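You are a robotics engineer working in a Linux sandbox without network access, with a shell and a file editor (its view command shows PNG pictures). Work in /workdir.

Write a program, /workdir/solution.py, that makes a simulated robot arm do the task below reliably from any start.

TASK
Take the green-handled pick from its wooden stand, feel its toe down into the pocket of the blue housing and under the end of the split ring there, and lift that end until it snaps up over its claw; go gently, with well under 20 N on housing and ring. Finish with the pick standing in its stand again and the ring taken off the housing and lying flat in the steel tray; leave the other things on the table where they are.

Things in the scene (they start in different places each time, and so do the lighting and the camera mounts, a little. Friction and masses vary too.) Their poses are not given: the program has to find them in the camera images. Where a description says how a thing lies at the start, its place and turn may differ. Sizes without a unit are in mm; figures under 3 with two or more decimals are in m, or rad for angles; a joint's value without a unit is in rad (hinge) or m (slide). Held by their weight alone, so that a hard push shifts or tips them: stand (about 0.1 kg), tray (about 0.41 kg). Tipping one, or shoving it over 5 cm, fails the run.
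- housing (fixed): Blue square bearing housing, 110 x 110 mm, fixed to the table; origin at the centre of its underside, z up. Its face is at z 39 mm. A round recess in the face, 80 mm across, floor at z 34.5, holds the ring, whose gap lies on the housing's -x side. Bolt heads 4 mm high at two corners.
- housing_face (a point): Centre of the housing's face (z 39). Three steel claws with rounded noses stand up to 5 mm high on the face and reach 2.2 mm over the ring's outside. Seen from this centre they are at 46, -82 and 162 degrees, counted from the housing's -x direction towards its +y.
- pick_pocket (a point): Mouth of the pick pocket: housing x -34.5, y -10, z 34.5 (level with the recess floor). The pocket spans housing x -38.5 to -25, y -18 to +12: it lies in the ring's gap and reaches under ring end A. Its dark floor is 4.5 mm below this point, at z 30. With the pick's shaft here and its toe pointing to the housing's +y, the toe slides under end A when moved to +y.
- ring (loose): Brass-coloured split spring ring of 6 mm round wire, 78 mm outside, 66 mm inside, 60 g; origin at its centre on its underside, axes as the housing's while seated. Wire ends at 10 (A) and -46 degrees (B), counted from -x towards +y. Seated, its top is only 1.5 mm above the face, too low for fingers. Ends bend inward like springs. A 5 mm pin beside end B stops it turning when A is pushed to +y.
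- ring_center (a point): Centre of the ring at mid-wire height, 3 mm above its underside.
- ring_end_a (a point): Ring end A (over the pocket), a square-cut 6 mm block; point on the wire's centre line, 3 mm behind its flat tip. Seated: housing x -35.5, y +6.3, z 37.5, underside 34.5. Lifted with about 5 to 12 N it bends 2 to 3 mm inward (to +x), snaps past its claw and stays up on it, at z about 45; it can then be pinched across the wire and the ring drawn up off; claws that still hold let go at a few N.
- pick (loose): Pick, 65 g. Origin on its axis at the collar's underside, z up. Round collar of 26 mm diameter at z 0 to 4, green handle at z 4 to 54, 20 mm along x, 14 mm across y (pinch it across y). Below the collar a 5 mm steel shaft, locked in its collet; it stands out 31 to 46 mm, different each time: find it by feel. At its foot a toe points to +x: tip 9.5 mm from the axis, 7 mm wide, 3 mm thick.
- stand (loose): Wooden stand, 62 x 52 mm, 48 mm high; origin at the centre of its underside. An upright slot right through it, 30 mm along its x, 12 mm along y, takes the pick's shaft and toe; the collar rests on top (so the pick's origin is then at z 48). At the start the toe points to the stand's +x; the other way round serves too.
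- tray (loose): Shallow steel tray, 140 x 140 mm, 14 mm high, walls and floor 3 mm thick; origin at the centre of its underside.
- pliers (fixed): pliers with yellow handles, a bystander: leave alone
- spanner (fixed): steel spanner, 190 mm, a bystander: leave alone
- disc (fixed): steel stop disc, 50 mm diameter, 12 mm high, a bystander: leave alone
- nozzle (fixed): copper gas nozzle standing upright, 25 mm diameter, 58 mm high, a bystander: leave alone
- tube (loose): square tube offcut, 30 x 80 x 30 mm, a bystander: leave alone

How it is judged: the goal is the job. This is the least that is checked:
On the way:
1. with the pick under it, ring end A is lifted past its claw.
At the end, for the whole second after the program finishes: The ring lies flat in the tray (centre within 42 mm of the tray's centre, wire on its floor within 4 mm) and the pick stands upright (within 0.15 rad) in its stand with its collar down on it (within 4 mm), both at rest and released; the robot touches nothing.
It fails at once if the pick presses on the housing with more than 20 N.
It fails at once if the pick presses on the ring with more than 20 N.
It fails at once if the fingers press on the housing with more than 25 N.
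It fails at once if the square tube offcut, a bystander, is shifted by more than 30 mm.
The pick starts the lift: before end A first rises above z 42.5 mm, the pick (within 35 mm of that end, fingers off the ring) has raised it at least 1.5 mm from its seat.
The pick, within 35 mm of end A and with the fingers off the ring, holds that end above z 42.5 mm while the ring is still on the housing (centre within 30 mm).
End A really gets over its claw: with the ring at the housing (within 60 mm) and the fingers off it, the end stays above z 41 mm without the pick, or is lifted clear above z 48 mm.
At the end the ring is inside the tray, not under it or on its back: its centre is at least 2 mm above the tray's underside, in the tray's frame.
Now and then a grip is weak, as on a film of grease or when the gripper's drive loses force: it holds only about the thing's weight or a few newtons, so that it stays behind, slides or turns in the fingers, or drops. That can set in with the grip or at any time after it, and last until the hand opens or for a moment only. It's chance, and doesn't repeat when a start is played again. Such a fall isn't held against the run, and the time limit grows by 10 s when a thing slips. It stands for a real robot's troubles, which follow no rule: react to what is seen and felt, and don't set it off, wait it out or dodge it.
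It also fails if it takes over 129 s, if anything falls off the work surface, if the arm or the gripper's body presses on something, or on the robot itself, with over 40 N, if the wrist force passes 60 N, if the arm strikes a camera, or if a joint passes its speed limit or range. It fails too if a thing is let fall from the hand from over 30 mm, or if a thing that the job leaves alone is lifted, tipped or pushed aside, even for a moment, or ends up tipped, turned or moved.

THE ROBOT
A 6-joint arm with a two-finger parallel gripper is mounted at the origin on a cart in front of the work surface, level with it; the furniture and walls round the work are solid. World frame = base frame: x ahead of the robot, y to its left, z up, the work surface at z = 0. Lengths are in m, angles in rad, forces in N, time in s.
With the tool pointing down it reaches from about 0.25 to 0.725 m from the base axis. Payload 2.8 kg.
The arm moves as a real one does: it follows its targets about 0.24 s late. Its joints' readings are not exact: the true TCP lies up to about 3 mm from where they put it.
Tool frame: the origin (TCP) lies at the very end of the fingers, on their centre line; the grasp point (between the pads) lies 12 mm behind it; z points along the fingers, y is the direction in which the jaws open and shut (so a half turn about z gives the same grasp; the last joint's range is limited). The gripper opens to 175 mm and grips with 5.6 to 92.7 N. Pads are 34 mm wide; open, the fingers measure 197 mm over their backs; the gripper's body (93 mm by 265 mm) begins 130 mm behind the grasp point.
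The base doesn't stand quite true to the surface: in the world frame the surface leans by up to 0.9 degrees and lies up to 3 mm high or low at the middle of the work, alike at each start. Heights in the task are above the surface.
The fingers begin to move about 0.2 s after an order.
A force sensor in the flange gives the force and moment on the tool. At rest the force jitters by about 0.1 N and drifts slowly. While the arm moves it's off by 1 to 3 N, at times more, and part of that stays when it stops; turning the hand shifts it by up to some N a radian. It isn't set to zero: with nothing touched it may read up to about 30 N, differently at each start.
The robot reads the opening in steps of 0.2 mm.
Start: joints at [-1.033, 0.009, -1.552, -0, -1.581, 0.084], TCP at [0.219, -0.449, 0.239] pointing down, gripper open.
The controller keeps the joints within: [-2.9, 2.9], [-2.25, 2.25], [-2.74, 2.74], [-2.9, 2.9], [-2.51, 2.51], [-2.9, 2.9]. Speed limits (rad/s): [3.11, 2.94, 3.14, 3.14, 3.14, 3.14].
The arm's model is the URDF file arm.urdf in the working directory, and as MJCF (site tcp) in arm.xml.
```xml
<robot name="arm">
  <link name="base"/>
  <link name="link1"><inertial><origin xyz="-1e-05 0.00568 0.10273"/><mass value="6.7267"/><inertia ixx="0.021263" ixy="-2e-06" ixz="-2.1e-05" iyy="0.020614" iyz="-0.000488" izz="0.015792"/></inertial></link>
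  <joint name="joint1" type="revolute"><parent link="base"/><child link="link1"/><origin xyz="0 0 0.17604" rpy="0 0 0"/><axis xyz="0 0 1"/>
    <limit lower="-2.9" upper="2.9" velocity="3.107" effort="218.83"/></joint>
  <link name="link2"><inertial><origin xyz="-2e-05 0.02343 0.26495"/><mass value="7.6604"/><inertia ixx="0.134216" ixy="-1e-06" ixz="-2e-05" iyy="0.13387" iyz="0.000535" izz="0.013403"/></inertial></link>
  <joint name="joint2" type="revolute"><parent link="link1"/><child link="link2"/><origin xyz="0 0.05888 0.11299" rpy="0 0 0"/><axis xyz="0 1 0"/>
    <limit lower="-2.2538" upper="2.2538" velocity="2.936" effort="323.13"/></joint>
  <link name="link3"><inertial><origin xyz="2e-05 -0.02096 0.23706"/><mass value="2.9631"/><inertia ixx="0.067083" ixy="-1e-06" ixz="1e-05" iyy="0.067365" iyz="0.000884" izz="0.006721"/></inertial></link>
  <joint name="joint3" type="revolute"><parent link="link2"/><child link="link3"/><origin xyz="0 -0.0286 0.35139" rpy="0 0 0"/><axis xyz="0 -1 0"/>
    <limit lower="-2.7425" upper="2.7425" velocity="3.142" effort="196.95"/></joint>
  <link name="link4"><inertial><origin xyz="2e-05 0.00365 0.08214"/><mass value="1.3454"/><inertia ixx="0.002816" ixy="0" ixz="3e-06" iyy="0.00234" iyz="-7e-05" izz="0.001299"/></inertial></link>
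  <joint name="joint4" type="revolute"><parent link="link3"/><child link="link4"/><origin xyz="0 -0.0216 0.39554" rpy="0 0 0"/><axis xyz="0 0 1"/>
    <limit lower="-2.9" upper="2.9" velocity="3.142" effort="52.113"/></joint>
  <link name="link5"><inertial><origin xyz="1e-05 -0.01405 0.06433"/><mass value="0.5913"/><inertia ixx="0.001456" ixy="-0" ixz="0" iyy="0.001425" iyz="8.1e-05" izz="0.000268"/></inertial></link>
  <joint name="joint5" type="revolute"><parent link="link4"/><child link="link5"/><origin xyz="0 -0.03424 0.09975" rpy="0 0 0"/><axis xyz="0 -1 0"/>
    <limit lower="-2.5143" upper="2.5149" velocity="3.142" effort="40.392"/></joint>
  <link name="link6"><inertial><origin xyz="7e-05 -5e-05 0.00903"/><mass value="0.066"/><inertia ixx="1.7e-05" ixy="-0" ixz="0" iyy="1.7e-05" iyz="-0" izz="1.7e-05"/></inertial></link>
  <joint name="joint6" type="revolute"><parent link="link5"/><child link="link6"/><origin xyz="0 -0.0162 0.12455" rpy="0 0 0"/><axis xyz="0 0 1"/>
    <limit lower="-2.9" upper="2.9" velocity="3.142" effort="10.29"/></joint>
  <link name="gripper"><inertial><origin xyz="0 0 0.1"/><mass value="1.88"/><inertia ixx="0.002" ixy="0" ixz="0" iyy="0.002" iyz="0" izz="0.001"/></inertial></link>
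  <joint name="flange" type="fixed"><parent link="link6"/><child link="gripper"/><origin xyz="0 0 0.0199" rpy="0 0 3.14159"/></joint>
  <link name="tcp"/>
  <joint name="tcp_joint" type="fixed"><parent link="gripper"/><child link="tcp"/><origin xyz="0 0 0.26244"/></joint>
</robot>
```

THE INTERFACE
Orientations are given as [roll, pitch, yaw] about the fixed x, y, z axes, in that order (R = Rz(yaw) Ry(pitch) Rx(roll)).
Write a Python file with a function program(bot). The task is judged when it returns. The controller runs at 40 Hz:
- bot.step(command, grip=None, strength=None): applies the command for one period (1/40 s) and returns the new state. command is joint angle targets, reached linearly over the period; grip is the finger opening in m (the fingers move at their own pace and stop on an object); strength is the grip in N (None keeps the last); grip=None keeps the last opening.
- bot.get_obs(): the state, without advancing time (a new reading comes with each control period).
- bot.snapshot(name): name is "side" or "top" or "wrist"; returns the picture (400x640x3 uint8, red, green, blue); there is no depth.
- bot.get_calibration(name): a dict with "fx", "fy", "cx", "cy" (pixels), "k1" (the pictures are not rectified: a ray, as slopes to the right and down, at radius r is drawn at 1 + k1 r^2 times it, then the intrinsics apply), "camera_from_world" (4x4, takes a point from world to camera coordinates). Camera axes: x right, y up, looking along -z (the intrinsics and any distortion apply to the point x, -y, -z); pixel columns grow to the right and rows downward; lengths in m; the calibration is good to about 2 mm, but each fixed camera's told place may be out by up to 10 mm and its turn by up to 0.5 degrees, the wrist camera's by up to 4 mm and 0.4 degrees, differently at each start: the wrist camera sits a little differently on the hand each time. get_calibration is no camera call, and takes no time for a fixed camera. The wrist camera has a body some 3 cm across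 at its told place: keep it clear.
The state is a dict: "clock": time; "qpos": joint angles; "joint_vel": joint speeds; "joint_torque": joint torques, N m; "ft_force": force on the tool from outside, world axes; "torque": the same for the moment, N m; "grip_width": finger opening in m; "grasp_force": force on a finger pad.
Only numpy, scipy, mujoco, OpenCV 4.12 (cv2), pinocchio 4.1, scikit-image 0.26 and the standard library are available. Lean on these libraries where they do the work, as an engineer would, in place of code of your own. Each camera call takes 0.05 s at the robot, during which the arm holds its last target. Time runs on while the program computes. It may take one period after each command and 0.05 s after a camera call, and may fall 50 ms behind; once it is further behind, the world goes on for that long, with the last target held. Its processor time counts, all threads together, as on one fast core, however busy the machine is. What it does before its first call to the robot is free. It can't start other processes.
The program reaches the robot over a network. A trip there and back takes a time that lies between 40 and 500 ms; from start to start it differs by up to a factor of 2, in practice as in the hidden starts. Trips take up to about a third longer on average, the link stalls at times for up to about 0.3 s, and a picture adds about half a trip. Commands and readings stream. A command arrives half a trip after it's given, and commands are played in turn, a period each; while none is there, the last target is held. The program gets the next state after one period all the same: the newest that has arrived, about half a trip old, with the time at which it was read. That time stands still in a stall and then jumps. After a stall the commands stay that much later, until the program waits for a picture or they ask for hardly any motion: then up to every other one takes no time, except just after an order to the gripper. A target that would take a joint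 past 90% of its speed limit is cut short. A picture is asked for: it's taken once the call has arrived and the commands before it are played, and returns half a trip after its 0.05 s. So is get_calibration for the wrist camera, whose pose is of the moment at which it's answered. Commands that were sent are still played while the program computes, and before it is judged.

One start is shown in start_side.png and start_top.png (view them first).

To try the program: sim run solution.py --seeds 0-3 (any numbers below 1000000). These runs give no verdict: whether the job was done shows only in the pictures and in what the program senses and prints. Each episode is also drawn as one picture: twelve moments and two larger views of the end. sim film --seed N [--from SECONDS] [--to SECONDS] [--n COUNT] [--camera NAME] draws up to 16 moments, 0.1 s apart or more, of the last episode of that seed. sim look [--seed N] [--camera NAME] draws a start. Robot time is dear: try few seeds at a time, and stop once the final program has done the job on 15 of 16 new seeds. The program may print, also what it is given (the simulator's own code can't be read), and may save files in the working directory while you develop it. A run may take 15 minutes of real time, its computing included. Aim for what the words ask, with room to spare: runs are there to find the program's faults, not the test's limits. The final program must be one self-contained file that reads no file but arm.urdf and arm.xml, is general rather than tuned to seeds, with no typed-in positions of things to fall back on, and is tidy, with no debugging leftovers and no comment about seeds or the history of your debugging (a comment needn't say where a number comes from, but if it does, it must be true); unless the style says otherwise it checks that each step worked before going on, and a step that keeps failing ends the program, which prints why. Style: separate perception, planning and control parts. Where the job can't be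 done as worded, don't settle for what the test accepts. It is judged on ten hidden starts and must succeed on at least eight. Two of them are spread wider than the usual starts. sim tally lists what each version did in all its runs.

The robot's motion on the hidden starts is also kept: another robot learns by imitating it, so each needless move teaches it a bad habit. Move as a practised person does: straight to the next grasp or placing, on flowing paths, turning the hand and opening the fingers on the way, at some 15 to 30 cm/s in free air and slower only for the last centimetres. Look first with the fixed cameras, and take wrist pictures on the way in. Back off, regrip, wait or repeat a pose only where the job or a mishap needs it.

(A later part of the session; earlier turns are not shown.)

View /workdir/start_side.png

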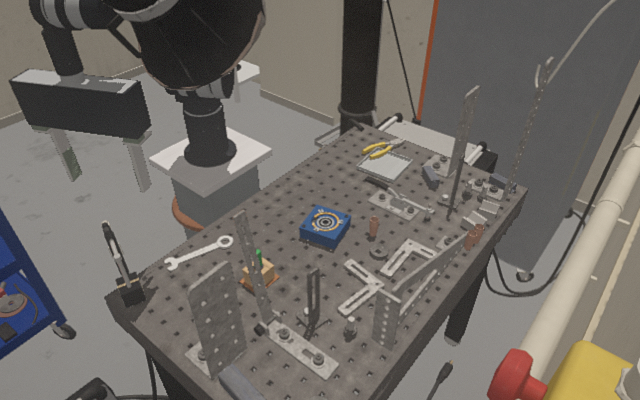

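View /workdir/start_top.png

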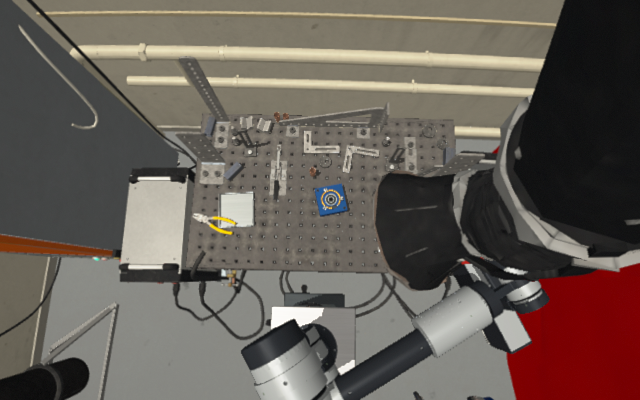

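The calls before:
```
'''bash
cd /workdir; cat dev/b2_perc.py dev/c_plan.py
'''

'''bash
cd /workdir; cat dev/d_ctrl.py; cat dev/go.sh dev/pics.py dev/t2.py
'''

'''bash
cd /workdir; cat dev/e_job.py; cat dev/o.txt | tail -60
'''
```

```text
def locate_tray(view, guess):
    """Place and turn of the tray, at the guess's height."""
    bright = cv2.morphologyEx(np.log(view.rgb.min(2) + 10), cv2.MORPH_CLOSE, np.ones((7, 7), np.uint8))
    tray, support = fit_outline(view, bright, TRAY, on_bench(guess),
                                [0.01, 0.01, 0.1], 0.04, reaches=(16, 8, 4, 2))
    mark('tray support', support)  # DEV
    return tray if support > 0.4 else guess


def locate_held_pick(view, expected):
    """The pick in the fingers, which lets it slide along its axis or swing. None if it cannot be made out."""
    middle, back = pose(34 * MM * UP), pose(-34 * MM * UP)
    pick, support = fit_outline(view, view.green, HANDLE,
                                lambda x: expected @ middle @ pose((x[0], 0, x[1]), rotvec=(0, x[2], 0)) @ back,
                                [0.0004, 0.01, 0.1], 0.04, reaches=(18, 6, 2))
    mark('held support', round(support, 2))  # DEV
    return pick if support > 0.4 else None


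def toe_shows(view, pick):
    """Over the stand: is there steel, and not wood, where the toe should peep out from under the collar?"""
    toe = view.project(apply(pick, box((8,), (-1, 1), (-34,))))
    slot = view.project(apply(pick, box((17,), (-1, 1), (-34,))))
    return view.at(view.wood, toe).mean() < 0.65 * view.at(view.wood, slot).mean()


def wire_width(view, housing, degrees):
    """How wide the brass looks across the ring at this angle."""
    radii = np.arange(30, 43, 0.25)
    across = arc(degrees + np.arange(-3.0, 4.0)[:, None], radii, 43)
    brass = view.at(view.brass.clip(0), view.project(apply(housing, across))).mean(0)
    return (brass > brass.max() / 2).sum() * 0.25 * MM


def end_is_up(view, housing):
    """A seated ring is partly hidden by the claw's nose; a lifted one shows its whole width there."""
    return wire_width(view, housing, 46) > 4.2 * MM


def find_ring(view, grid):
    """Pose of the ring (origin at mid-wire) lying level at the grid's height, and how well it matches."""
    step = grid[1, 0, 0] - grid[0, 0, 0]
    brass = view.brass.clip(0, 0.45)
    reach = np.arange(-round(0.048 / step), round(0.048 / step) + 1) * step
    off_wire = np.abs(np.hypot(reach[:, None], reach) - 36 * MM)
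    wire, beside = off_wire < 2.2 * MM, (off_wire > 5 * MM) & (off_wire < 9 * MM)
    score = cv2.filter2D(view.plan(brass, grid), -1, wire / wire.sum() - beside / beside.sum(),
                         borderType=cv2.BORDER_CONSTANT)
    centre = grid[np.unravel_index(score.argmax(), score.shape)]
    angles = np.arange(360.0)
    pixels = view.project(centre + arc(angles))
    along = (view.at(brass, pixels) - 0.25) * view.sees(pixels)
    gap = np.arange(-41, 6)
    turn = min(range(360), key=lambda t: along[(t + gap) % 360].sum())
    return pose(centre, -np.radians(turn)), score.max()


def ring_hang(view, hand, in_hand):
    """How far the held ring hangs below the fingertips, about which it may have swung."""
    swings = np.radians(list(itertools.product(range(-90, 91, 5), repeat=2)))
    turns = Rotation.from_euler("xy", swings).as_matrix().transpose(0, 2, 1)
    brass = cv2.GaussianBlur(cv2.dilate(view.brass.clip(0, 0.45), np.ones((3, 3))), (0, 0), 1)
    wire, inside, outside = (apply(in_hand, arc(WIRE_ARC[::3], radius)) @ turns for radius in (36, 27, 45))

    def brass_at(points):
        pixels = view.project(apply(hand, points))
        return view.at(brass, pixels) * view.sees(pixels)

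    score = (brass_at(wire) - np.minimum(brass_at(inside), brass_at(outside))).mean(1) - 0.04 * np.abs(swings).sum(1)
    score[wire[..., 2].mean(1) < -12 * MM] = -1  # a ring does not swing upward
    return max(0.0, wire[score.argmax(), :, 2].max() + WIRE / 2)


def pliers_near(view, tray):
    """World points of the yellow handles that lie at the tray."""
    grid = grid_round(tray[:3, 3] + 15 * MM * UP, 0.1, 4 * MM)
    return grid[cv2.erode(view.plan(view.brass, grid), np.ones((2, 2))) > 0.85]


# ----------------------------------------------------------------- planning

FAST, BRISK, NEAR, SLOW = 0.28, 0.15, 0.07, 0.025  # hand speeds, from free air to in among things
TURN_RATE, LEAN_RATE = 1.4, 0.7
GRIP_HEIGHT = 14 * MM  # fingertips above the pick's origin
PICK_IN_HAND = pose(GRIP_HEIGHT * UP, rotvec=(np.pi, 0, 0))
OVER_STAND = STAND_TOP + 82 * MM  # the fingertips clear the handle, and a held pick clears the stand
CARRY_PICK, CARRY_RING = 146 * MM, 110 * MM  # what is held clears the low things on the bench
POCKET_ENTRY = np.array([-33.5, -9.5, 30]) * MM  # where the foot of the shaft meets the pocket's floor
SLIDE, LIFT = 9.5 * MM, 11 * MM
PINCH_ANGLE = 18.0
PINCH_OPENING, SPAN_OPENING = 16 * MM, 94 * MM
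ROOM = 25 * MM
LEAN_PIVOT = 30 * MM  # the hand leans about its closing axis, this far behind the fingertips
# The bench's own tall furniture, the same at every start: upright sheets from (x, y) to (x, y), up to z.
FIXTURES = MM * np.array([(*xy, z) for a, b, top in (
    ((612, -365), (612, -425), 380), ((612, -365), (640, -365), 380),  # leaning bracket
    ((650, -460), (650, -560), 310), ((700, 400), (700, 510), 310),  # angle plates
    ((720, -290), (720, -360), 185),  # hold-down clamp
) for xy in np.linspace(a, b, 5) for z in np.arange(top, 130, -20)])


def heading(yaw):
    return np.array([np.cos(yaw), np.sin(yaw), 0.0])


def hand_pose(position, yaw):
    """The upright hand: the tool pointing straight down, its x axis at the given heading."""
    return pose(position, yaw) @ np.diag([1.0, -1.0, -1.0, 1.0])


def leaning(lean):
    """The real tool frame in that of the upright hand; a positive lean tips the body towards the camera's side."""
    return pose(-LEAN_PIVOT * UP, rotvec=(0, -lean, 0)) @ pose(LEAN_PIVOT * UP)


def flowing_path(start, legs, blend=0.35):
    """Targets (x, y, z, yaw, lean), one a period, along legs with their corners blended.

    A leg is (position, yaw, speed), followed by a lean if that is to change.
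    """
    points, times = [np.asarray(start)], [0.0]
    for position, yaw, speed, *lean in legs:
        change = np.r_[position, yaw, lean or points[-1][4]] - points[-1]
        times.append(times[-1] + max(np.linalg.norm(change[:3]) / speed, abs(change[3]) / TURN_RATE,
                                     abs(change[4]) / LEAN_RATE, 1e-6))
        points.append(points[-1] + change)
    window = np.hanning(round(blend / DT) + 3)[1:-1]
    clock = np.arange(1 - len(window), np.ceil(times[-1] / DT) + len(window)) * DT
    return np.column_stack([np.convolve(np.interp(clock, times, axis), window / window.sum(), "valid")
                            for axis in np.transpose(points)])[1:]


def at_height(position, z):
    return np.r_[position[:2], z]


def fixture_room(targets):
    """Room that the gripper's body and the wrist camera leave to the fixtures, for rows of (x, y, z, yaw, lean)."""
    px, py, pz, yaw, lean = np.moveaxis(np.asarray(targets)[..., None], -2, 0)
    dx, dy, up = FIXTURES[:, 0] - px, FIXTURES[:, 1] - py, FIXTURES[:, 2] - pz - LEAN_PIVOT
    ahead, side = np.cos(yaw) * dx + np.sin(yaw) * dy, np.abs(np.sin(yaw) * dx - np.cos(yaw) * dy)
    x, z = np.cos(lean) * ahead - np.sin(lean) * up, np.sin(lean) * ahead + np.cos(lean) * up + LEAN_PIVOT
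    beam = np.max([np.abs(x) - 30 * MM, side - 133 * MM, 142 * MM - z], axis=0)
    hub = np.maximum(np.hypot(x, side) - 48 * MM, 142 * MM - z)
    camera = np.max([np.abs(x - 67 * MM) - 18 * MM, side - 22 * MM, 225 * MM - z], axis=0)
    return np.min([beam, hub, camera], axis=0).min(-1)


def route(start, end, height):
    """Fast legs between two targets, at this height, bent only where a fixture is in the way."""
    wanted = min(ROOM, *fixture_room([start, end]))

    def waypoints(option):
        dx, dy, turned = option
        vias = start + np.outer((0.25, 0.75), end - start) + (dx, dy, 0, 0, 0)
        vias[:, 2], vias[:, 3:] = height, start[3:] + np.outer(turned, (end - start)[3:])
        return np.vstack([start, vias, end])

    def cost(option):
        points = waypoints(option)
        room = fixture_room(np.linspace(points[:-1], points[1:], 8)).min()
        return np.hypot(*option[:2]) + 0.1 * abs(option[2][1] - 0.75) + 30 * max(0.0, wanted - room)

    options = list(itertools.product((0, -0.03, -0.06), (0, 0.03, 0.06), ((0.25, 0.75), (0.45, 1), (0, 0.6))))
    best = options[0] if cost(options[0]) < 1e-3 else min(options, key=cost)
    return [(point[:3], point[3], FAST, point[4]) for point in waypoints(best)[1:]]


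def lean_at(stand):
    """The least lean with which the hand can work at the stand, clear of the fixtures."""
    def cost(lean):
        room = fixture_room([(*stand[:2, 3], z, yaw_of(stand), lean) for z in (STAND_TOP + GRIP_HEIGHT, OVER_STAND)])
        return 0.01 * lean + max(0.0, 0.6 * ROOM - room.min())
    return min(np.radians(np.arange(0, 41, 4)), key=cost)


def toe_yaw(housing):
    return yaw_of(housing) + np.pi / 2


def hand_over(point, yaw, offset):
    """Where the hand goes to bring a point of the tool frame to a point of the world."""
    return point - hand_pose((0, 0, 0), yaw)[:3, :3] @ offset


def end_pinch(ring, housing):
    """Hand place and yaw that put the front of the pads on end A, between the claw and the pin."""
    yaw = yaw_of(ring) + np.radians(90 - PINCH_ANGLE)
    wire = apply(ring, arc(PINCH_ANGLE))
    return at_height(wire - 7.5 * MM * heading(yaw), housing[2, 3] + FACE + 2 * MM), yaw


def square_distance(T, half, points):
    """Signed distance of points from the outline of an upright square."""
    return np.abs(apply(np.linalg.inv(T), points)[..., :2]).max(-1) - half


def finger_corners(place, yaw, opening):
    return apply(hand_pose(place, yaw), np.vstack(finger_shapes(opening)))


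def span_yaw(ring, yaw, housing, stand, tray):
    """Hand yaw for gripping a loose ring across its width: off its gap, and with room for the fingers."""
    def merit(candidate):
        corners = finger_corners(ring[:3, 3], candidate, SPAN_OPENING)
        room = min(np.abs(square_distance(T, half * MM, corners).reshape(2, -1).mean(1)).min()
                   for T, half in ((housing, 55), (stand, 39), (tray, 68)))
        from_gap = np.abs(np.cos(candidate - yaw_of(ring) - np.radians(PINCH_ANGLE)))
        room = min(room, fixture_room(np.r_[ring[:3, 3], candidate, 0]))
        return min(room, 30 * MM) - 0.2 * max(0.0, 0.65 - from_gap) - 0.002 * abs(candidate - yaw)
    return max(np.radians(np.arange(-60, 121, 10)), key=merit)


def plan_laying(tray, ring_in_hand, opening, yaw, turns, pliers=()):
    """Hand place and yaw that lay the ring on the tray's floor.

    Near the middle and with little turning, but away from the pliers, and with
    room for the opened fingers in the tray and for the gripper's body above it.
    """
    spots = apply(tray, box(*[np.arange(-16, 17, 4)] * 2, (TRAY_FLOOR / MM,)))
    spot_cost = 0.2 * np.linalg.norm((spots - tray[:3, 3])[:, :2], axis=1)
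    if len(pliers):
        spot_cost -= np.linalg.norm(spots[:, None, :2] - pliers[:, :2], axis=2).min(1).clip(max=50 * MM)
    options = []
    for turn in np.radians(turns):
        hands = hand_over(spots, yaw + turn, ring_in_hand[:3, 3] * (1, 1, 0))
        fingers = hands[:, None] + finger_corners((0, 0, 0), yaw + turn, opening)
        room = fixture_room(np.c_[hands, np.tile((yaw + turn, 0), (len(hands), 1))])
        cost = (spot_cost + 0.01 * abs(turn) + 4 * (ROOM - room).clip(0)
                + 10 * square_distance(tray, 61 * MM, fingers).max(1).clip(0))
        options.append((cost.min(), hands[cost.argmin()], yaw + turn))
    return min(options, key=lambda option: option[0])[1:]


def lies_in_tray(ring, tray):
    return square_distance(tray, 0, ring[:3, 3]) < 30 * MM
```

```text
# ------------------------------------------------------------------ control

class Kinematics:
    def __init__(self):
        self.model = mujoco.MjModel.from_xml_path("arm.xml")
        self.data = mujoco.MjData(self.model)
        self.site = self.model.site("tcp").id

    def forward(self, q):
        self.data.qpos[:] = q
        mujoco.mj_kinematics(self.model, self.data)
        T = np.eye(4)
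        T[:3, :3] = self.data.site_xmat[self.site].reshape(3, 3)
        T[:3, 3] = self.data.site_xpos[self.site]
        return T

    def inverse(self, target, q):
        q, jacobian = q.copy(), np.zeros((6, 6))
        for _ in range(20):
            T = self.forward(q)
            error = np.r_[target[:3, 3] - T[:3, 3], Rotation.from_matrix(target[:3, :3] @ T[:3, :3].T).as_rotvec()]
            if np.abs(error).max() < 1e-6 and np.all(np.abs(q) < self.model.jnt_range[:, 1] - 0.03):
                return q
            mujoco.mj_comPos(self.model, self.data)
            mujoco.mj_jacSite(self.model, self.data, jacobian[:3], jacobian[3:], self.site)
            q += np.linalg.solve(jacobian, error)
        raise Failed("a place is out of the arm's reach")


class Arm:
    """Streams hand motions to the robot and reads its senses.

    A target is (x, y, z, yaw, lean). Places are those of the upright hand, from which the real tool leans.
    """

    def __init__(self, bot):
        self.kinematics, self.bot = Kinematics(), bot
        self.state = bot.get_obs()
        self.q = np.array(self.state["qpos"])
        self.target = np.r_[self.tool[:3, 3], yaw_of(self.tool), 0.0]
        self.opening = self.strength = None
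        self.forces, self.squeezes = [self.state["ft_force"]], [0.0]

    @property
    def tool(self):
        return self.kinematics.forward(self.state["qpos"])

    @property
    def hand(self):
        return self.tool @ leaning(-self.lean)

    @property
    def position(self):
        return self.hand[:3, 3]

    @property
    def place(self):
        return self.target[:3]

    @property
    def yaw(self):
        return self.target[3]

    @property
    def lean(self):
        return self.target[4]

    @property
    def width(self):
        return self.state["grip_width"]

    @property
    def grips_firmly(self):
        return self.state["grasp_force"] > 0.85 * self.strength

    @property
    def grip_has_faded(self):
        return max(self.squeezes[-8:]) < 0.85 * self.strength

    def force(self, samples=2):
        return np.mean(self.forces[-samples:], axis=0)

    def step(self, target=None):
        """One control period; says whether it brought a new reading."""
        if target is not None:
            self.target = np.array(target)
            self.q = self.kinematics.inverse(hand_pose(self.place, self.yaw) @ leaning(self.lean), self.q)
        before, self.state = self.state["clock"], self.bot.step(self.q, self.opening, self.strength)
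        fresh = self.state["clock"] > before
        if fresh:
            self.forces.append(self.state["ft_force"])
            self.squeezes.append(self.state["grasp_force"])
        return fresh

    def step_to_height(self, z):
        self.step(np.r_[self.place[:2], z, self.target[3:]])

    def wait_until(self, done, seconds):
        for _ in range(round(seconds / DT)):
            if done():
                return True
            self.step()
        return False

    def follow(self, *legs, unless=lambda: False):
        """Move along the legs; says whether the move ran to its end."""
        for target in flowing_path(self.target, legs):
            if unless():
                return False
            self.step(target)
        return True

    def arrive(self, within=1.5 * MM):
        """Let the lagging arm catch up with its target."""
        self.wait_until(lambda: np.linalg.norm(self.position - self.place) < within
                        and np.abs(self.state["qpos"] - self.q).max() < 0.012, 1.5)

    def feel(self, direction, distance, limit=1.5, lead=1.2 * MM, speed=0.004, zero=None, unless=lambda: False):
        """Creep along a direction until the opposing force passes the limit; says whether it did.

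        The arm is stiff and the readings are late, so the target never runs more than
        `lead` ahead of the last reading: that bounds the force after a contact. Force is
        counted from `zero`, or else from its level of a moment ago, which ignores drift.
        """
        start, sent, first = self.target, 0.0, len(self.forces)
        for _ in range(round((3 + abs(distance) / min(speed, lead)) / DT)):
            done = (self.position - start[:3]) @ direction
            if done > distance - 0.5 * MM or unless():
                break
            sent = max(sent, min(sent + speed * DT, done + lead, distance))
            self.step(start + np.r_[sent * direction, 0, 0])
            earlier = self.forces[max(first - 4, len(self.forces) - 24):max(first, len(self.forces) - 8)]
            level = np.median(earlier, axis=0) if zero is None else zero
            if (level - self.force()) @ direction > limit:
                return True
        return False

    def ease_off(self, height, clearance):
        """Take the load off after a touch at this height, and come to rest just above it.

        Friction holds the joints against a small step back, hence the larger one first.
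        """
        for _ in range(12):
            self.step_to_height(height + 3 * MM)
        self.follow((at_height(self.place, height + clearance), self.yaw, 0.008))

    def close(self, strength):
        """Shut the fingers; returns the opening at which they stop."""
        self.opening, self.strength = 0.0, strength
        self.wait_until(lambda: self.grips_firmly or self.width < 1 * MM, 1.2)
        return self.width

    def release(self, opening):
        before, self.opening = self.width, opening
        if not self.wait_until(lambda: self.width > before + min(2 * MM, (opening - before) / 2), 2.0):
            raise Failed("the fingers do not open")

    def picture(self, camera):
        image = self.bot.snapshot(camera)
        self.state = self.bot.get_obs()
        while camera == "wrist" and not self.step():
            pass
        return image


class Eyes:
    """Takes pictures and makes views of them."""

    def __init__(self, arm):
        self.arm = arm
        self.fixed = [View(arm.picture(name), arm.bot.get_calibration(name)) for name in ("top", "side")]
        image = arm.picture("wrist")
        self.calibration = arm.bot.get_calibration("wrist")
        told = np.linalg.inv(self.calibration["camera_from_world"] @ arm.tool)
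        self.mount = calibrate_mount(image, self.calibration, told, arm.width)
        self.first = self.wrist_view(image)

    def wrist_view(self, image):
        tool = self.arm.tool
        fingers = [apply(tool, shape) for shape in finger_shapes(self.arm.width)]
        return View(image, self.calibration, tool @ self.mount, fingers, BODY_ROW)

    def look(self, still=True):
        """A wrist picture. What is in the hand can be judged without waiting for the arm to be still."""
        if still:
            self.arm.arrive()
        return self.wrist_view(self.arm.picture("wrist"))


#!/bin/bash
# usage: go.sh job.py seeds
cd /workdir; cat dev/a_head.py dev/b_perc.py dev/b2_perc.py dev/c_plan.py dev/d_ctrl.py $1 dev/rec.py > dev/run.py
sim run dev/run.py --seeds $2 > dev/o.txt; cat dev/o.txt
python - <<'P'
import re,os
for s,k in re.findall(r'seed (\d+): .*?KEY ([\d.]+)',open('dev/o.txt').read(),re.S):
    if os.path.exists(f'dev/data/{k}.pkl'): os.rename(f'dev/data/{k}.pkl',f'dev/data/r{s}.pkl')
P
import pickle,sys,numpy as np,cv2
from tile import tile
o=[];r=int(sys.argv[2]) if len(sys.argv)>2 else 70
for s in sys.argv[1].split(','):
  log,pics,cal,marks=pickle.load(open(f'dev/data/r{s}.pkl','rb'))
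  for n,im,ob in pics[3:]:
    if n!='wrist':continue
    c=cv2.resize(np.ascontiguousarray(im[270-2*r:270,315-r:315+r,::-1]),(630,630),interpolation=cv2.INTER_CUBIC);cv2.putText(c,f"{s} {ob['clock']:.1f}",(5,20),0,.7,(0,0,255),2);o.append(c)
if len(sys.argv)>3:o=[o[int(i)] for i in sys.argv[3].split(',')]
cv2.imwrite('dev/v2.png',tile(o,3))
exec(''.join(open(f'dev/{n}.py').read() for n in ['a_head','b_perc','b2_perc']))
import pickle,time,sys
mark=lambda *a:None
from lib0 import fk
np.set_printoptions(precision=4,suppress=True,linewidth=200)
def load(name):
    log,pics,cal,marks=pickle.load(open(f'dev/data/{name}.pkl','rb'));pics=[p for p in pics if p[0]=='wrist']
    T=fk(pics[0][2]['qpos']);told=np.linalg.inv(T)@np.linalg.inv(cal['wrist']['camera_from_world'])
    m=calibrate_mount(pics[0][1],cal['wrist'],told,.175);V=[]
    for n,im,o in pics:
        T=fk(o['qpos']);v=View(im,cal['wrist'],T@m,[apply(T,f) for f in finger_shapes(o['grip_width'])],BODY_ROW);v.hand=T;v.t=o['clock'];V.append(v)
    return V
if __name__=='__main__':
    V=load('x0');print([round(v.t,1) for v in V])
    H=locate_housing(V[3],pose((.48,.066,0),-.39))
    for i in (3,4,6,7): print('width',[wire_width(V[i],H,a) for a in (46,70,162)])
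    for i in (2,3,4,5):
        e=V[i].hand@pose((0,0,.014),rotvec=(np.pi,0,0));p=locate_held_pick(V[i],e);d=np.linalg.inv(e)@p;print(d[:3,3]*1e3,np.degrees(d[0,2]),toe_shows(V[i],p))
    t=time.time();R,s=find_ring(V[6],grid_round(H[:3,3]+.042*UP,.09,.001));d=np.linalg.inv(H)@R;print(d[:3,3]*1e3,np.degrees(yaw_of(d)),s,time.time()-t)
    ih=np.linalg.inv(V[8].hand)@R;ih[2,3]=-.004
    for i in (8,9,10,11,12,13):
        t=time.time();r=locate_held_ring(V[i],V[i].hand,ih);print(i,None if r is None else (apply(r,arc(WIRE_ARC))[:,2].min()-V[i].hand[2,3],r[:3,2]),time.time()-t)
    for i in (11,12,13): print(locate_tray(V[i],pose((.396,.32,0),-.1))[:3,3])
    print(find_ring(V[13],grid_round((.396,.32,.006),.1,.001)),len(pliers_near(V[11],pose((.396,.32,0)))))
```

```text
# ---------------------------------------------------------------------- job

TRIES = 3
PICK_STRENGTH, RING_STRENGTH, SPAN_STRENGTH = 40.0, 50.0, 15.0


class Dropped(Exception):
    """The thing is no longer between the fingers."""


class Job:
    def __init__(self, bot):
        self.arm = Arm(bot)
        self.eyes = Eyes(self.arm)
        views = [*self.eyes.fixed, self.eyes.first]
        self.housing = spot_housing(self.eyes.fixed)
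        self.tray = spot_tray(views)
        self.stand = spot_stand(views[-1:] + views[:-1], toe_yaw(self.housing))
        self.seat = self.pick_in_hand = self.ring_in_hand = None
        self.shaft, self.unloaded, self.way_out = SHAFT_MAX, None, []

    def run(self):
        self.unclip_ring()
        self.move_ring()

    # the pick

    def unclip_ring(self):
        """Take the pick, lift end A with it, and put it back."""
        lifted = False
        for _ in range(TRIES + 2):
            pick = self.look_at_stand()
            if lifted and pick is not None:
                return
            try:
                if self.take_pick(pick) and not lifted:
                    lifted = self.lift_end()
                if self.return_pick() and lifted:
                    return
            except Dropped:
                print("the pick slipped out of the fingers")
        raise Failed("the pick does not get back into its stand" if lifted else "end A does not come up over its claw")

    def look_at_stand(self):
        """Go over the stand with open fingers; returns the pose of the pick, or None if it leans."""
        arm, over, yaw = self.arm, self.stand[:3, 3] + OVER_STAND * UP, yaw_of(self.stand)
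        rise = [(at_height(arm.place, over[2]), arm.yaw, BRISK)] if arm.place[2] < over[2] else []
        arm.opening = 64 * MM
        if np.linalg.norm((over - arm.place)[:2]) < 20 * MM:
            arm.follow(*rise, (over, yaw, BRISK))
        else:
            self.travel(rise, over, yaw, CARRY_PICK, lean_at(self.stand))
        arm.wait_until(lambda: arm.width > 40 * MM, 1.0)
        stand, pick = locate_standing_pick(self.eyes.look(), self.stand)
        self.stand = pose(stand[:3, 3], nearest_turn(yaw_of(stand), arm.yaw, np.pi))
        return pick

    def travel(self, lead_in, goal, yaw, height, lean=0.0):
        """One flowing move: the lead-in legs, then a route to the goal."""
        arm = self.arm
        start = np.r_[lead_in[-1][0], lead_in[-1][1], arm.lean] if lead_in else arm.target
        arm.follow(*lead_in, *route(start, np.r_[goal, yaw, lean], height))

    def check_pick(self, view):
        """Note how the pick sits in the fingers."""
        hand = self.arm.hand
        if self.arm.width < 10 * MM:
            raise Dropped
        pick = locate_held_pick(view, hand @ self.pick_in_hand)
        if pick is not None:
            self.pick_in_hand = np.linalg.inv(hand) @ pick
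        mark('held', self.pick_in_hand[:3, 3] * 1e3, np.degrees(self.pick_in_hand[0, 2]).round(1))  # DEV

    def foot(self):
        """The foot of the pick's shaft, in the tool frame."""
        return apply(self.pick_in_hand, -self.shaft * UP)

    def take_pick(self, pick):
        """From above the stand: grip the handle and draw the pick out; says whether it is held fit for work."""
        arm, yaw = self.arm, yaw_of(self.stand)
        self.seat = pose(self.stand[:3, 3] + STAND_TOP * UP if pick is None else pick[:3, 3], yaw)
        self.pick_in_hand, self.way_out = PICK_IN_HAND, []
        mark('stand', self.stand[:3, 3], yaw, self.seat[:3, 3] - self.stand[:3, 3])  # DEV
        grip = self.seat[:3, 3] + GRIP_HEIGHT * UP
        arm.opening = (80 if pick is None else 40) * MM
        arm.follow((grip + 45 * MM * UP, yaw, BRISK, lean_at(self.stand)), (grip, yaw, NEAR))
        arm.arrive(3 * MM)
        for _ in range(TRIES + 1):
            arm.close(PICK_STRENGTH)
            if arm.follow((grip + 26 * MM * UP, yaw, NEAR), (at_height(grip, OVER_STAND), yaw, BRISK),
                          unless=lambda: arm.grip_has_faded and arm.place[2] < grip[2] + 30 * MM):
                break
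            print("the grip on the pick is weak - setting it down and gripping again")
            if arm.follow((grip + 1 * MM * UP, yaw, NEAR), unless=lambda: arm.grips_firmly):
                arm.arrive(2 * MM)
                arm.release(20 * MM)
        else:
            raise Failed("the grip on the pick stays weak")
        view = self.eyes.look(still=False)
        self.check_pick(view)
        if self.pick_is_askew() or arm.grip_has_faded:
            print("the pick is not held well - putting it back")
            return False
        if not toe_shows(view, arm.hand @ self.pick_in_hand):
            print("the toe points the other way - putting the pick back to grip it from that side")
            self.stand = pose(self.stand[:3, 3], yaw - np.pi * np.sign(yaw))
            return False
        return True

    def pick_is_askew(self):
        return abs(self.pick_in_hand[0, 2]) > 0.07 or self.pick_in_hand[2, 3] > GRIP_HEIGHT + 16 * MM

    def lift_end(self):
        """Carry the pick to the housing and lift end A; says whether it is up. Plans the way out of the pocket.

        The pick cannot stand in the pocket, so a poor grip is only ever mended at the stand.
        """
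        arm, yaw = self.arm, nearest_turn(toe_yaw(self.housing), 0.0)
        self.travel([], at_height(apply(self.housing, POCKET_ENTRY), OVER_STAND), yaw, CARRY_PICK, arm.lean)
        view = self.eyes.look()
        self.check_pick(view)
        if self.pick_is_askew() or arm.grip_has_faded:
            print("the pick is not held well - back to the stand")
            return False
        self.housing = locate_housing(view, self.housing)
        mark('housing', self.housing[:3, 3], yaw_of(self.housing), wire_width(view, self.housing, 46))  # DEV
        yaw, self.shaft = nearest_turn(toe_yaw(self.housing), yaw), SHAFT_MAX
        entry = hand_over(apply(self.housing, POCKET_ENTRY), yaw, self.foot())
        lifted = self.find_pocket_floor(entry, yaw) and self.slide_under() and self.raise_end()
        if not lifted:
            print("end A is not up - back to the stand for a new grip")
        back = at_height(entry - 1 * MM * heading(yaw), arm.place[2])
        self.way_out = [(back, yaw, SLOW), (back + 8 * MM * UP, yaw, NEAR),
                        (at_height(back, OVER_STAND - 10 * MM), yaw, BRISK)]
        return lifted

    def find_pocket_floor(self, entry, yaw):
        """Feel the toe down to the floor, from where the longest shaft would reach it; this gives its length."""
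        arm, margin = self.arm, 5.5 * MM
        start = entry + margin * UP
        arm.follow((start + 15 * MM * UP, yaw, BRISK), (start + 3 * MM * UP, yaw, NEAR), (start, yaw, SLOW))
        arm.arrive(1 * MM)
        if not arm.feel(-UP, SHAFT_MAX - SHAFT_MIN + margin + 3 * MM, unless=lambda: arm.grip_has_faded):
            return False
        touch = arm.position[2]
        self.unloaded = np.median(arm.forces[-24:-8], axis=0)
        self.shaft -= entry[2] - touch
        mark('floor; shaft', self.shaft * 1e3)  # DEV
        arm.ease_off(touch, 0.7 * MM)
        return True

    def slide_under(self):
        """Slide the toe under end A; says whether it got far enough."""
        arm, entry, forward = self.arm, self.arm.place, heading(self.arm.yaw)
        arm.feel(forward, SLIDE, limit=4.0, lead=1.6 * MM, zero=self.unloaded, unless=lambda: arm.grip_has_faded)
        mark('slid', (arm.position - entry) @ forward * 1e3, (arm.position - entry)[2] * 1e3)  # DEV
        return (arm.position - entry) @ forward > SLIDE - 2.5 * MM

    def raise_end(self):
        """Lift the toe until end A is over its claw, making up once for a slip; says whether it is."""
        arm, rise = self.arm, LIFT
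        for _ in range(2):
            depth = self.pick_in_hand[2, 3]
            jammed = arm.feel(UP, rise, limit=14.5, lead=1.7 * MM, zero=self.unloaded,
                              unless=lambda: arm.grip_has_faded)
            if jammed:
                arm.follow((at_height(arm.place, arm.position[2] - 4 * MM), arm.yaw, SLOW))
            view = self.eyes.look(still=False)
            mark('lifted', jammed, wire_width(view, self.housing, 46))  # DEV
            self.check_pick(view)
            if end_is_up(view, self.housing):
                return True
            rise = self.pick_in_hand[2, 3] - depth
            if jammed or arm.grip_has_faded or rise < 2 * MM:
                break
        return False

    def return_pick(self):
        """Lower the pick into the slot and let go; says whether its collar was felt to sit level on the stand."""
        arm, yaw, seat = self.arm, yaw_of(self.seat), self.seat[:3, 3]
        over = hand_over(seat + 12 * MM * UP, yaw, self.foot())
        if np.linalg.norm((over - arm.place)[:2]) > 30 * MM:
            slid = max(0.0, self.pick_in_hand[2, 3] - GRIP_HEIGHT)
            over[2] = max(over[2], OVER_STAND - 10 * MM)
            self.travel(self.way_out, over, yaw, CARRY_PICK + slid, arm.lean)
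            self.check_pick(self.eyes.look())
        shaft_middle = apply(self.pick_in_hand, -self.shaft / 2 * UP)
        seated = at_height(hand_over(seat, yaw, shaft_middle), hand_over(seat, yaw, self.pick_in_hand[:3, 3])[2])
        start = seated + (4.5 * MM + 13 * MM * abs(self.pick_in_hand[0, 2])) * UP
        arm.follow((at_height(start, arm.place[2] - 5 * MM), yaw, NEAR), (start + 8 * MM * UP, yaw, NEAR),
                   (start, yaw, SLOW))
        arm.arrive(1 * MM)
        felt = arm.feel(-UP, 10 * MM)
        mark('seated', felt, (arm.position - seated)[2] * 1e3)  # DEV
        arm.step_to_height(arm.position[2] + 1 * MM)
        held = arm.width > 10 * MM
        arm.release(30 * MM)
        return felt and held and not self.pick_is_askew()

    # the ring

    def move_ring(self):
        arm = self.arm
        ring = self.housing
        for _ in range(TRIES + 1):
            try:
                if square_distance(self.housing, 25 * MM, ring[:3, 3]) < 0:
                    self.pinch_ring(ring)
                else:
                    self.span_ring(ring)
                self.lay_ring()
            except Dropped:
                print("the ring slipped - looking for it")
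                arm.opening = max(arm.width + 10 * MM, 30 * MM)
            ring = self.seek_ring()
            if lies_in_tray(ring, self.tray):
                return
        raise Failed("the ring does not get into the tray")

    def see_ring(self, view, near, radius, step=1 * MM):
        """The ring on the bench, in the tray or on the housing, or None."""
        found = []
        for height, on_housing in ((WIRE, False), (FACE + 4 * MM, True)):
            ring, match = find_ring(view, grid_round(at_height(near, self.housing[2, 3] + height), radius, step))
            mark('see', on_housing, ring[:3, 3], match)  # DEV
            if match > 0.13 and on_housing == (square_distance(self.housing, 55 * MM, ring[:3, 3]) < 0):
                found.append((match, ring))
        return max(found, key=lambda f: f[0])[1] if found else None

    def seek_ring(self):
        """Look for the ring below the hand, and failing that over all the way it was carried."""
        arm = self.arm
        ring = self.see_ring(self.eyes.look(), arm.place, 0.13, 1.5 * MM)
        if ring is None:
            middle = (self.housing[:3, 3] + self.tray[:3, 3]) / 2
            arm.opening = 0.15
            self.travel([], at_height(middle - 0.05 * heading(0), 0.16), 0.0, CARRY_PICK)
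            ring = self.see_ring(self.eyes.look(), middle, 0.3, 2 * MM)
        if ring is None:
            raise Failed("the ring is not to be seen")
        return ring

    def pinch_ring(self, ring):
        """Pinch the raised end A and draw the ring up off the housing."""
        arm = self.arm
        grip, yaw = end_pinch(ring, self.housing)
        over = grip + 40 * MM * UP - 15 * MM * heading(yaw)
        if np.linalg.norm((over - arm.place)[:2]) < 40 * MM:
            arm.follow((over, yaw, BRISK))
        else:
            self.travel([(at_height(arm.place, OVER_STAND - 8 * MM), arm.yaw, BRISK)], over, yaw, CARRY_RING + 5 * MM)
        arm.opening = PINCH_OPENING
        view = self.eyes.look()
        self.housing = locate_housing(view, self.housing)
        ring, match = find_ring(view, grid_round(at_height(ring[:3, 3], self.housing[2, 3] + 43 * MM), 0.07, 0.7 * MM))
        d = np.linalg.inv(self.housing) @ ring  # DEV
        mark('ring', d[:3, 3] * 1e3, np.degrees(yaw_of(d)).round(1), match, wire_width(view, self.housing, 46))  # DEV
        if match < 0.13:
            raise Dropped
        grip, yaw = end_pinch(ring, self.housing)
        arm.follow((grip + 14 * MM * UP, yaw, NEAR), (grip + 2 * MM * UP, yaw, SLOW))
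        arm.arrive(1 * MM)
        if arm.feel(-UP, 2 * MM):
            arm.ease_off(arm.position[2], 0.5 * MM)
        self.lift_ring(ring, RING_STRENGTH, -2 * MM * self.housing[:3, 0])

    def span_ring(self, ring):
        """Take up a fallen ring by gripping it across its width."""
        arm, things = self.arm, (self.housing, self.stand, self.tray)
        yaw = span_yaw(ring, arm.yaw, *things)
        arm.opening = SPAN_OPENING
        self.travel([], at_height(ring[:3, 3], CARRY_RING), yaw, CARRY_PICK)
        ring = self.see_ring(self.eyes.look(), ring[:3, 3], 0.08)
        if ring is None:
            raise Dropped
        yaw = span_yaw(ring, yaw, *things)
        arm.follow((at_height(ring[:3, 3], 75 * MM), yaw, BRISK), (ring[:3, 3] + 12 * MM * UP, yaw, NEAR))
        arm.arrive(1 * MM)
        if arm.feel(-UP, 24 * MM, lead=1.5 * MM):
            arm.ease_off(arm.position[2], 0.6 * MM)
        self.lift_ring(ring, SPAN_STRENGTH, np.zeros(3))

    def lift_ring(self, ring, strength, aside):
        """Shut the fingers on the ring, lift it, and see that it came along level."""
        arm, grip, opening = self.arm, self.arm.place, self.arm.opening
        self.ring_in_hand = np.linalg.inv(arm.hand) @ pose(at_height(ring[:3, 3], grip[2] + WIRE / 2), yaw_of(ring))
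        for _ in range(TRIES):
            if arm.close(strength) < 2.5 * MM:
                arm.release(opening)
                arm.follow((grip + 48 * MM * UP, arm.yaw, BRISK))
                raise Dropped
            if arm.follow((grip + aside + 20 * MM * UP, arm.yaw, SLOW), (grip + aside + 48 * MM * UP, arm.yaw, NEAR),
                          unless=lambda: arm.grip_has_faded and arm.place[2] < grip[2] + 9 * MM):
                break
            print("the grip on the ring is weak - gripping again")
            arm.release(opening)
            arm.follow((grip, arm.yaw, SLOW))
            arm.arrive(1 * MM)
        else:
            raise Failed("the grip on the ring stays weak")
        if self.check_ring(self.eyes.look(still=False)) > 38 * MM:
            arm.follow((grip + 12 * MM * UP, arm.yaw, SLOW))
            arm.arrive()
            arm.release(opening)
            arm.follow((grip + 48 * MM * UP, arm.yaw, NEAR))
            raise Dropped

    def check_ring(self, view):
        """How far the ring hangs below the fingertips."""
        if self.arm.width < 2.5 * MM:
            raise Dropped
        mark('held ring', self.arm.width, ring_hang(view, self.arm.hand, self.ring_in_hand))  # DEV
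        return ring_hang(view, self.arm.hand, self.ring_in_hand)

    def lay_ring(self):
        """Carry the ring to the tray, feel it down onto the floor, let go and rise."""
        arm, opening = self.arm, self.arm.width + 8 * MM
        self.tray[2, 3] = self.housing[2, 3]
        down, yaw = plan_laying(self.tray, self.ring_in_hand, opening, arm.yaw, np.arange(-110, 41, 5))
        self.travel([], at_height(down, CARRY_RING - 20 * MM), yaw, CARRY_RING)
        view = self.eyes.look()
        self.tray = locate_tray(view, self.tray)
        start = max(8 * MM, self.check_ring(view) - 22 * MM)
        down, yaw = plan_laying(self.tray, self.ring_in_hand, opening, yaw, (-5, 0, 5), pliers_near(view, self.tray))
        mark('tray', self.tray[:3, 3], down, yaw, fixture_room(np.r_[down, yaw, 0]))  # DEV
        arm.follow((down + (start + 35 * MM) * UP, yaw, BRISK), (down + (start + 10 * MM) * UP, yaw, NEAR),
                   (down + start * UP, yaw, SLOW))
        arm.arrive(1.5 * MM)
        if arm.feel(-UP, start - 2 * MM, limit=2.5, lead=1.6 * MM):
            arm.step_to_height(arm.position[2] + 2 * MM)
        mark('let go at', (arm.position - down)[2] * 1e3)  # DEV
        arm.release(opening)
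        arm.follow((arm.place + 15 * MM * UP, yaw, NEAR), (arm.place + 85 * MM * UP, yaw, FAST))


def program(bot):
    try:
        Job(bot).run()
        print("done: the ring lies in the tray and the pick is in its stand")
    except Failed as reason:
        print("stopped:", reason)
seed 73: stopped at 15.25 s: the force at the wrist passed 60 N (15.25 s, 0.38 s of it while the program computed)
  peaks (forces smoothed over 0.04 s; joint_speed as a share of its limit): {'wrist_N': 60.92, 'joint_speed': 0.53}
  printed:
    KEY 5.0798
    [1.7] standing [(0.93, 1.0)]
    [5.3] standing [(0.96, 1.0)]
    [5.3] stand [ 0.5443 -0.3676  0.    ] 1.2251575828499597 [-0.0012  0.0014  0.048 ]
    [8.9] held support 1.0
    [8.9] held [-0.9018  0.     13.9594] 1.6
    the toe points the other way - putting the pick back to grip it from that side
    [13.3] seated True 0.18633875466431832
    stopped: a place is out of the arm's reach
seed 33: ran (61.3 s, 0.57 s of it while the program computed)
  peaks (forces smoothed over 0.04 s; joint_speed as a share of its limit): {'wrist_N': 9.89, 'joint_speed': 0.32}
  printed:
    KEY 0.6729
    [2.3] standing [(0.94, 0.91)]
    [6.2] standing [(1.0, 1.0)]
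    [6.2] stand [ 0.5638 -0.3434  0.    ] 1.5395484394350496 [-0.0009 -0.0009  0.048 ]
    [10.3] held support 1.0
    [10.3] held [-0.4767  0.     13.7517] 0.8
    [13.2] held support 1.0
    [13.2] held [-0.2104  0.     13.3784] 0.4
    [13.2] housing [ 0.5934 -0.0435  0.0011] 0.09832818640214445 0.0025
    [21.7] floor; shaft 38.7060969778916
    [26.9] slid 9.049029939741686 -0.001492914767600717
    [32.0] lifted False 0.00525
    [32.0] held support 1.0
    [32.0] held [-0.3511  0.     13.6413] 0.6
    [35.6] held support 1.0
    [35.6] held [-0.4789  0.     13.7749] 0.8
    [40.1] seated True 0.30911890284549687
    [43.9] ring [-1.3414  2.0954 43.    ] 1.4 0.31476432 0.00475
    [49.7] held ring 0.004805 0.014322544404910237
    [52.4] tray support 0.859375
    [52.4] held ring 0.004805 0.014322544404910237
    [52.4] tray [0.4387 0.1641 0.0012] [0.406  0.164  0.0042] 1.37881010907552 0.2215845794422973
    [57.0] let go at 2.47330884223608
    [59.6] see False [0.441  0.166  0.0072] 0.32908756
    [59.6] see True [0.438  0.1675 0.0442] 0.11024366
    done: the ring lies in the tray and the pick is in its stand
seed 33 drawn, picture: /workdir/pics/film_62_33.png
seed 73 drawn, picture: /workdir/pics/film_62_73.png
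2 run
```

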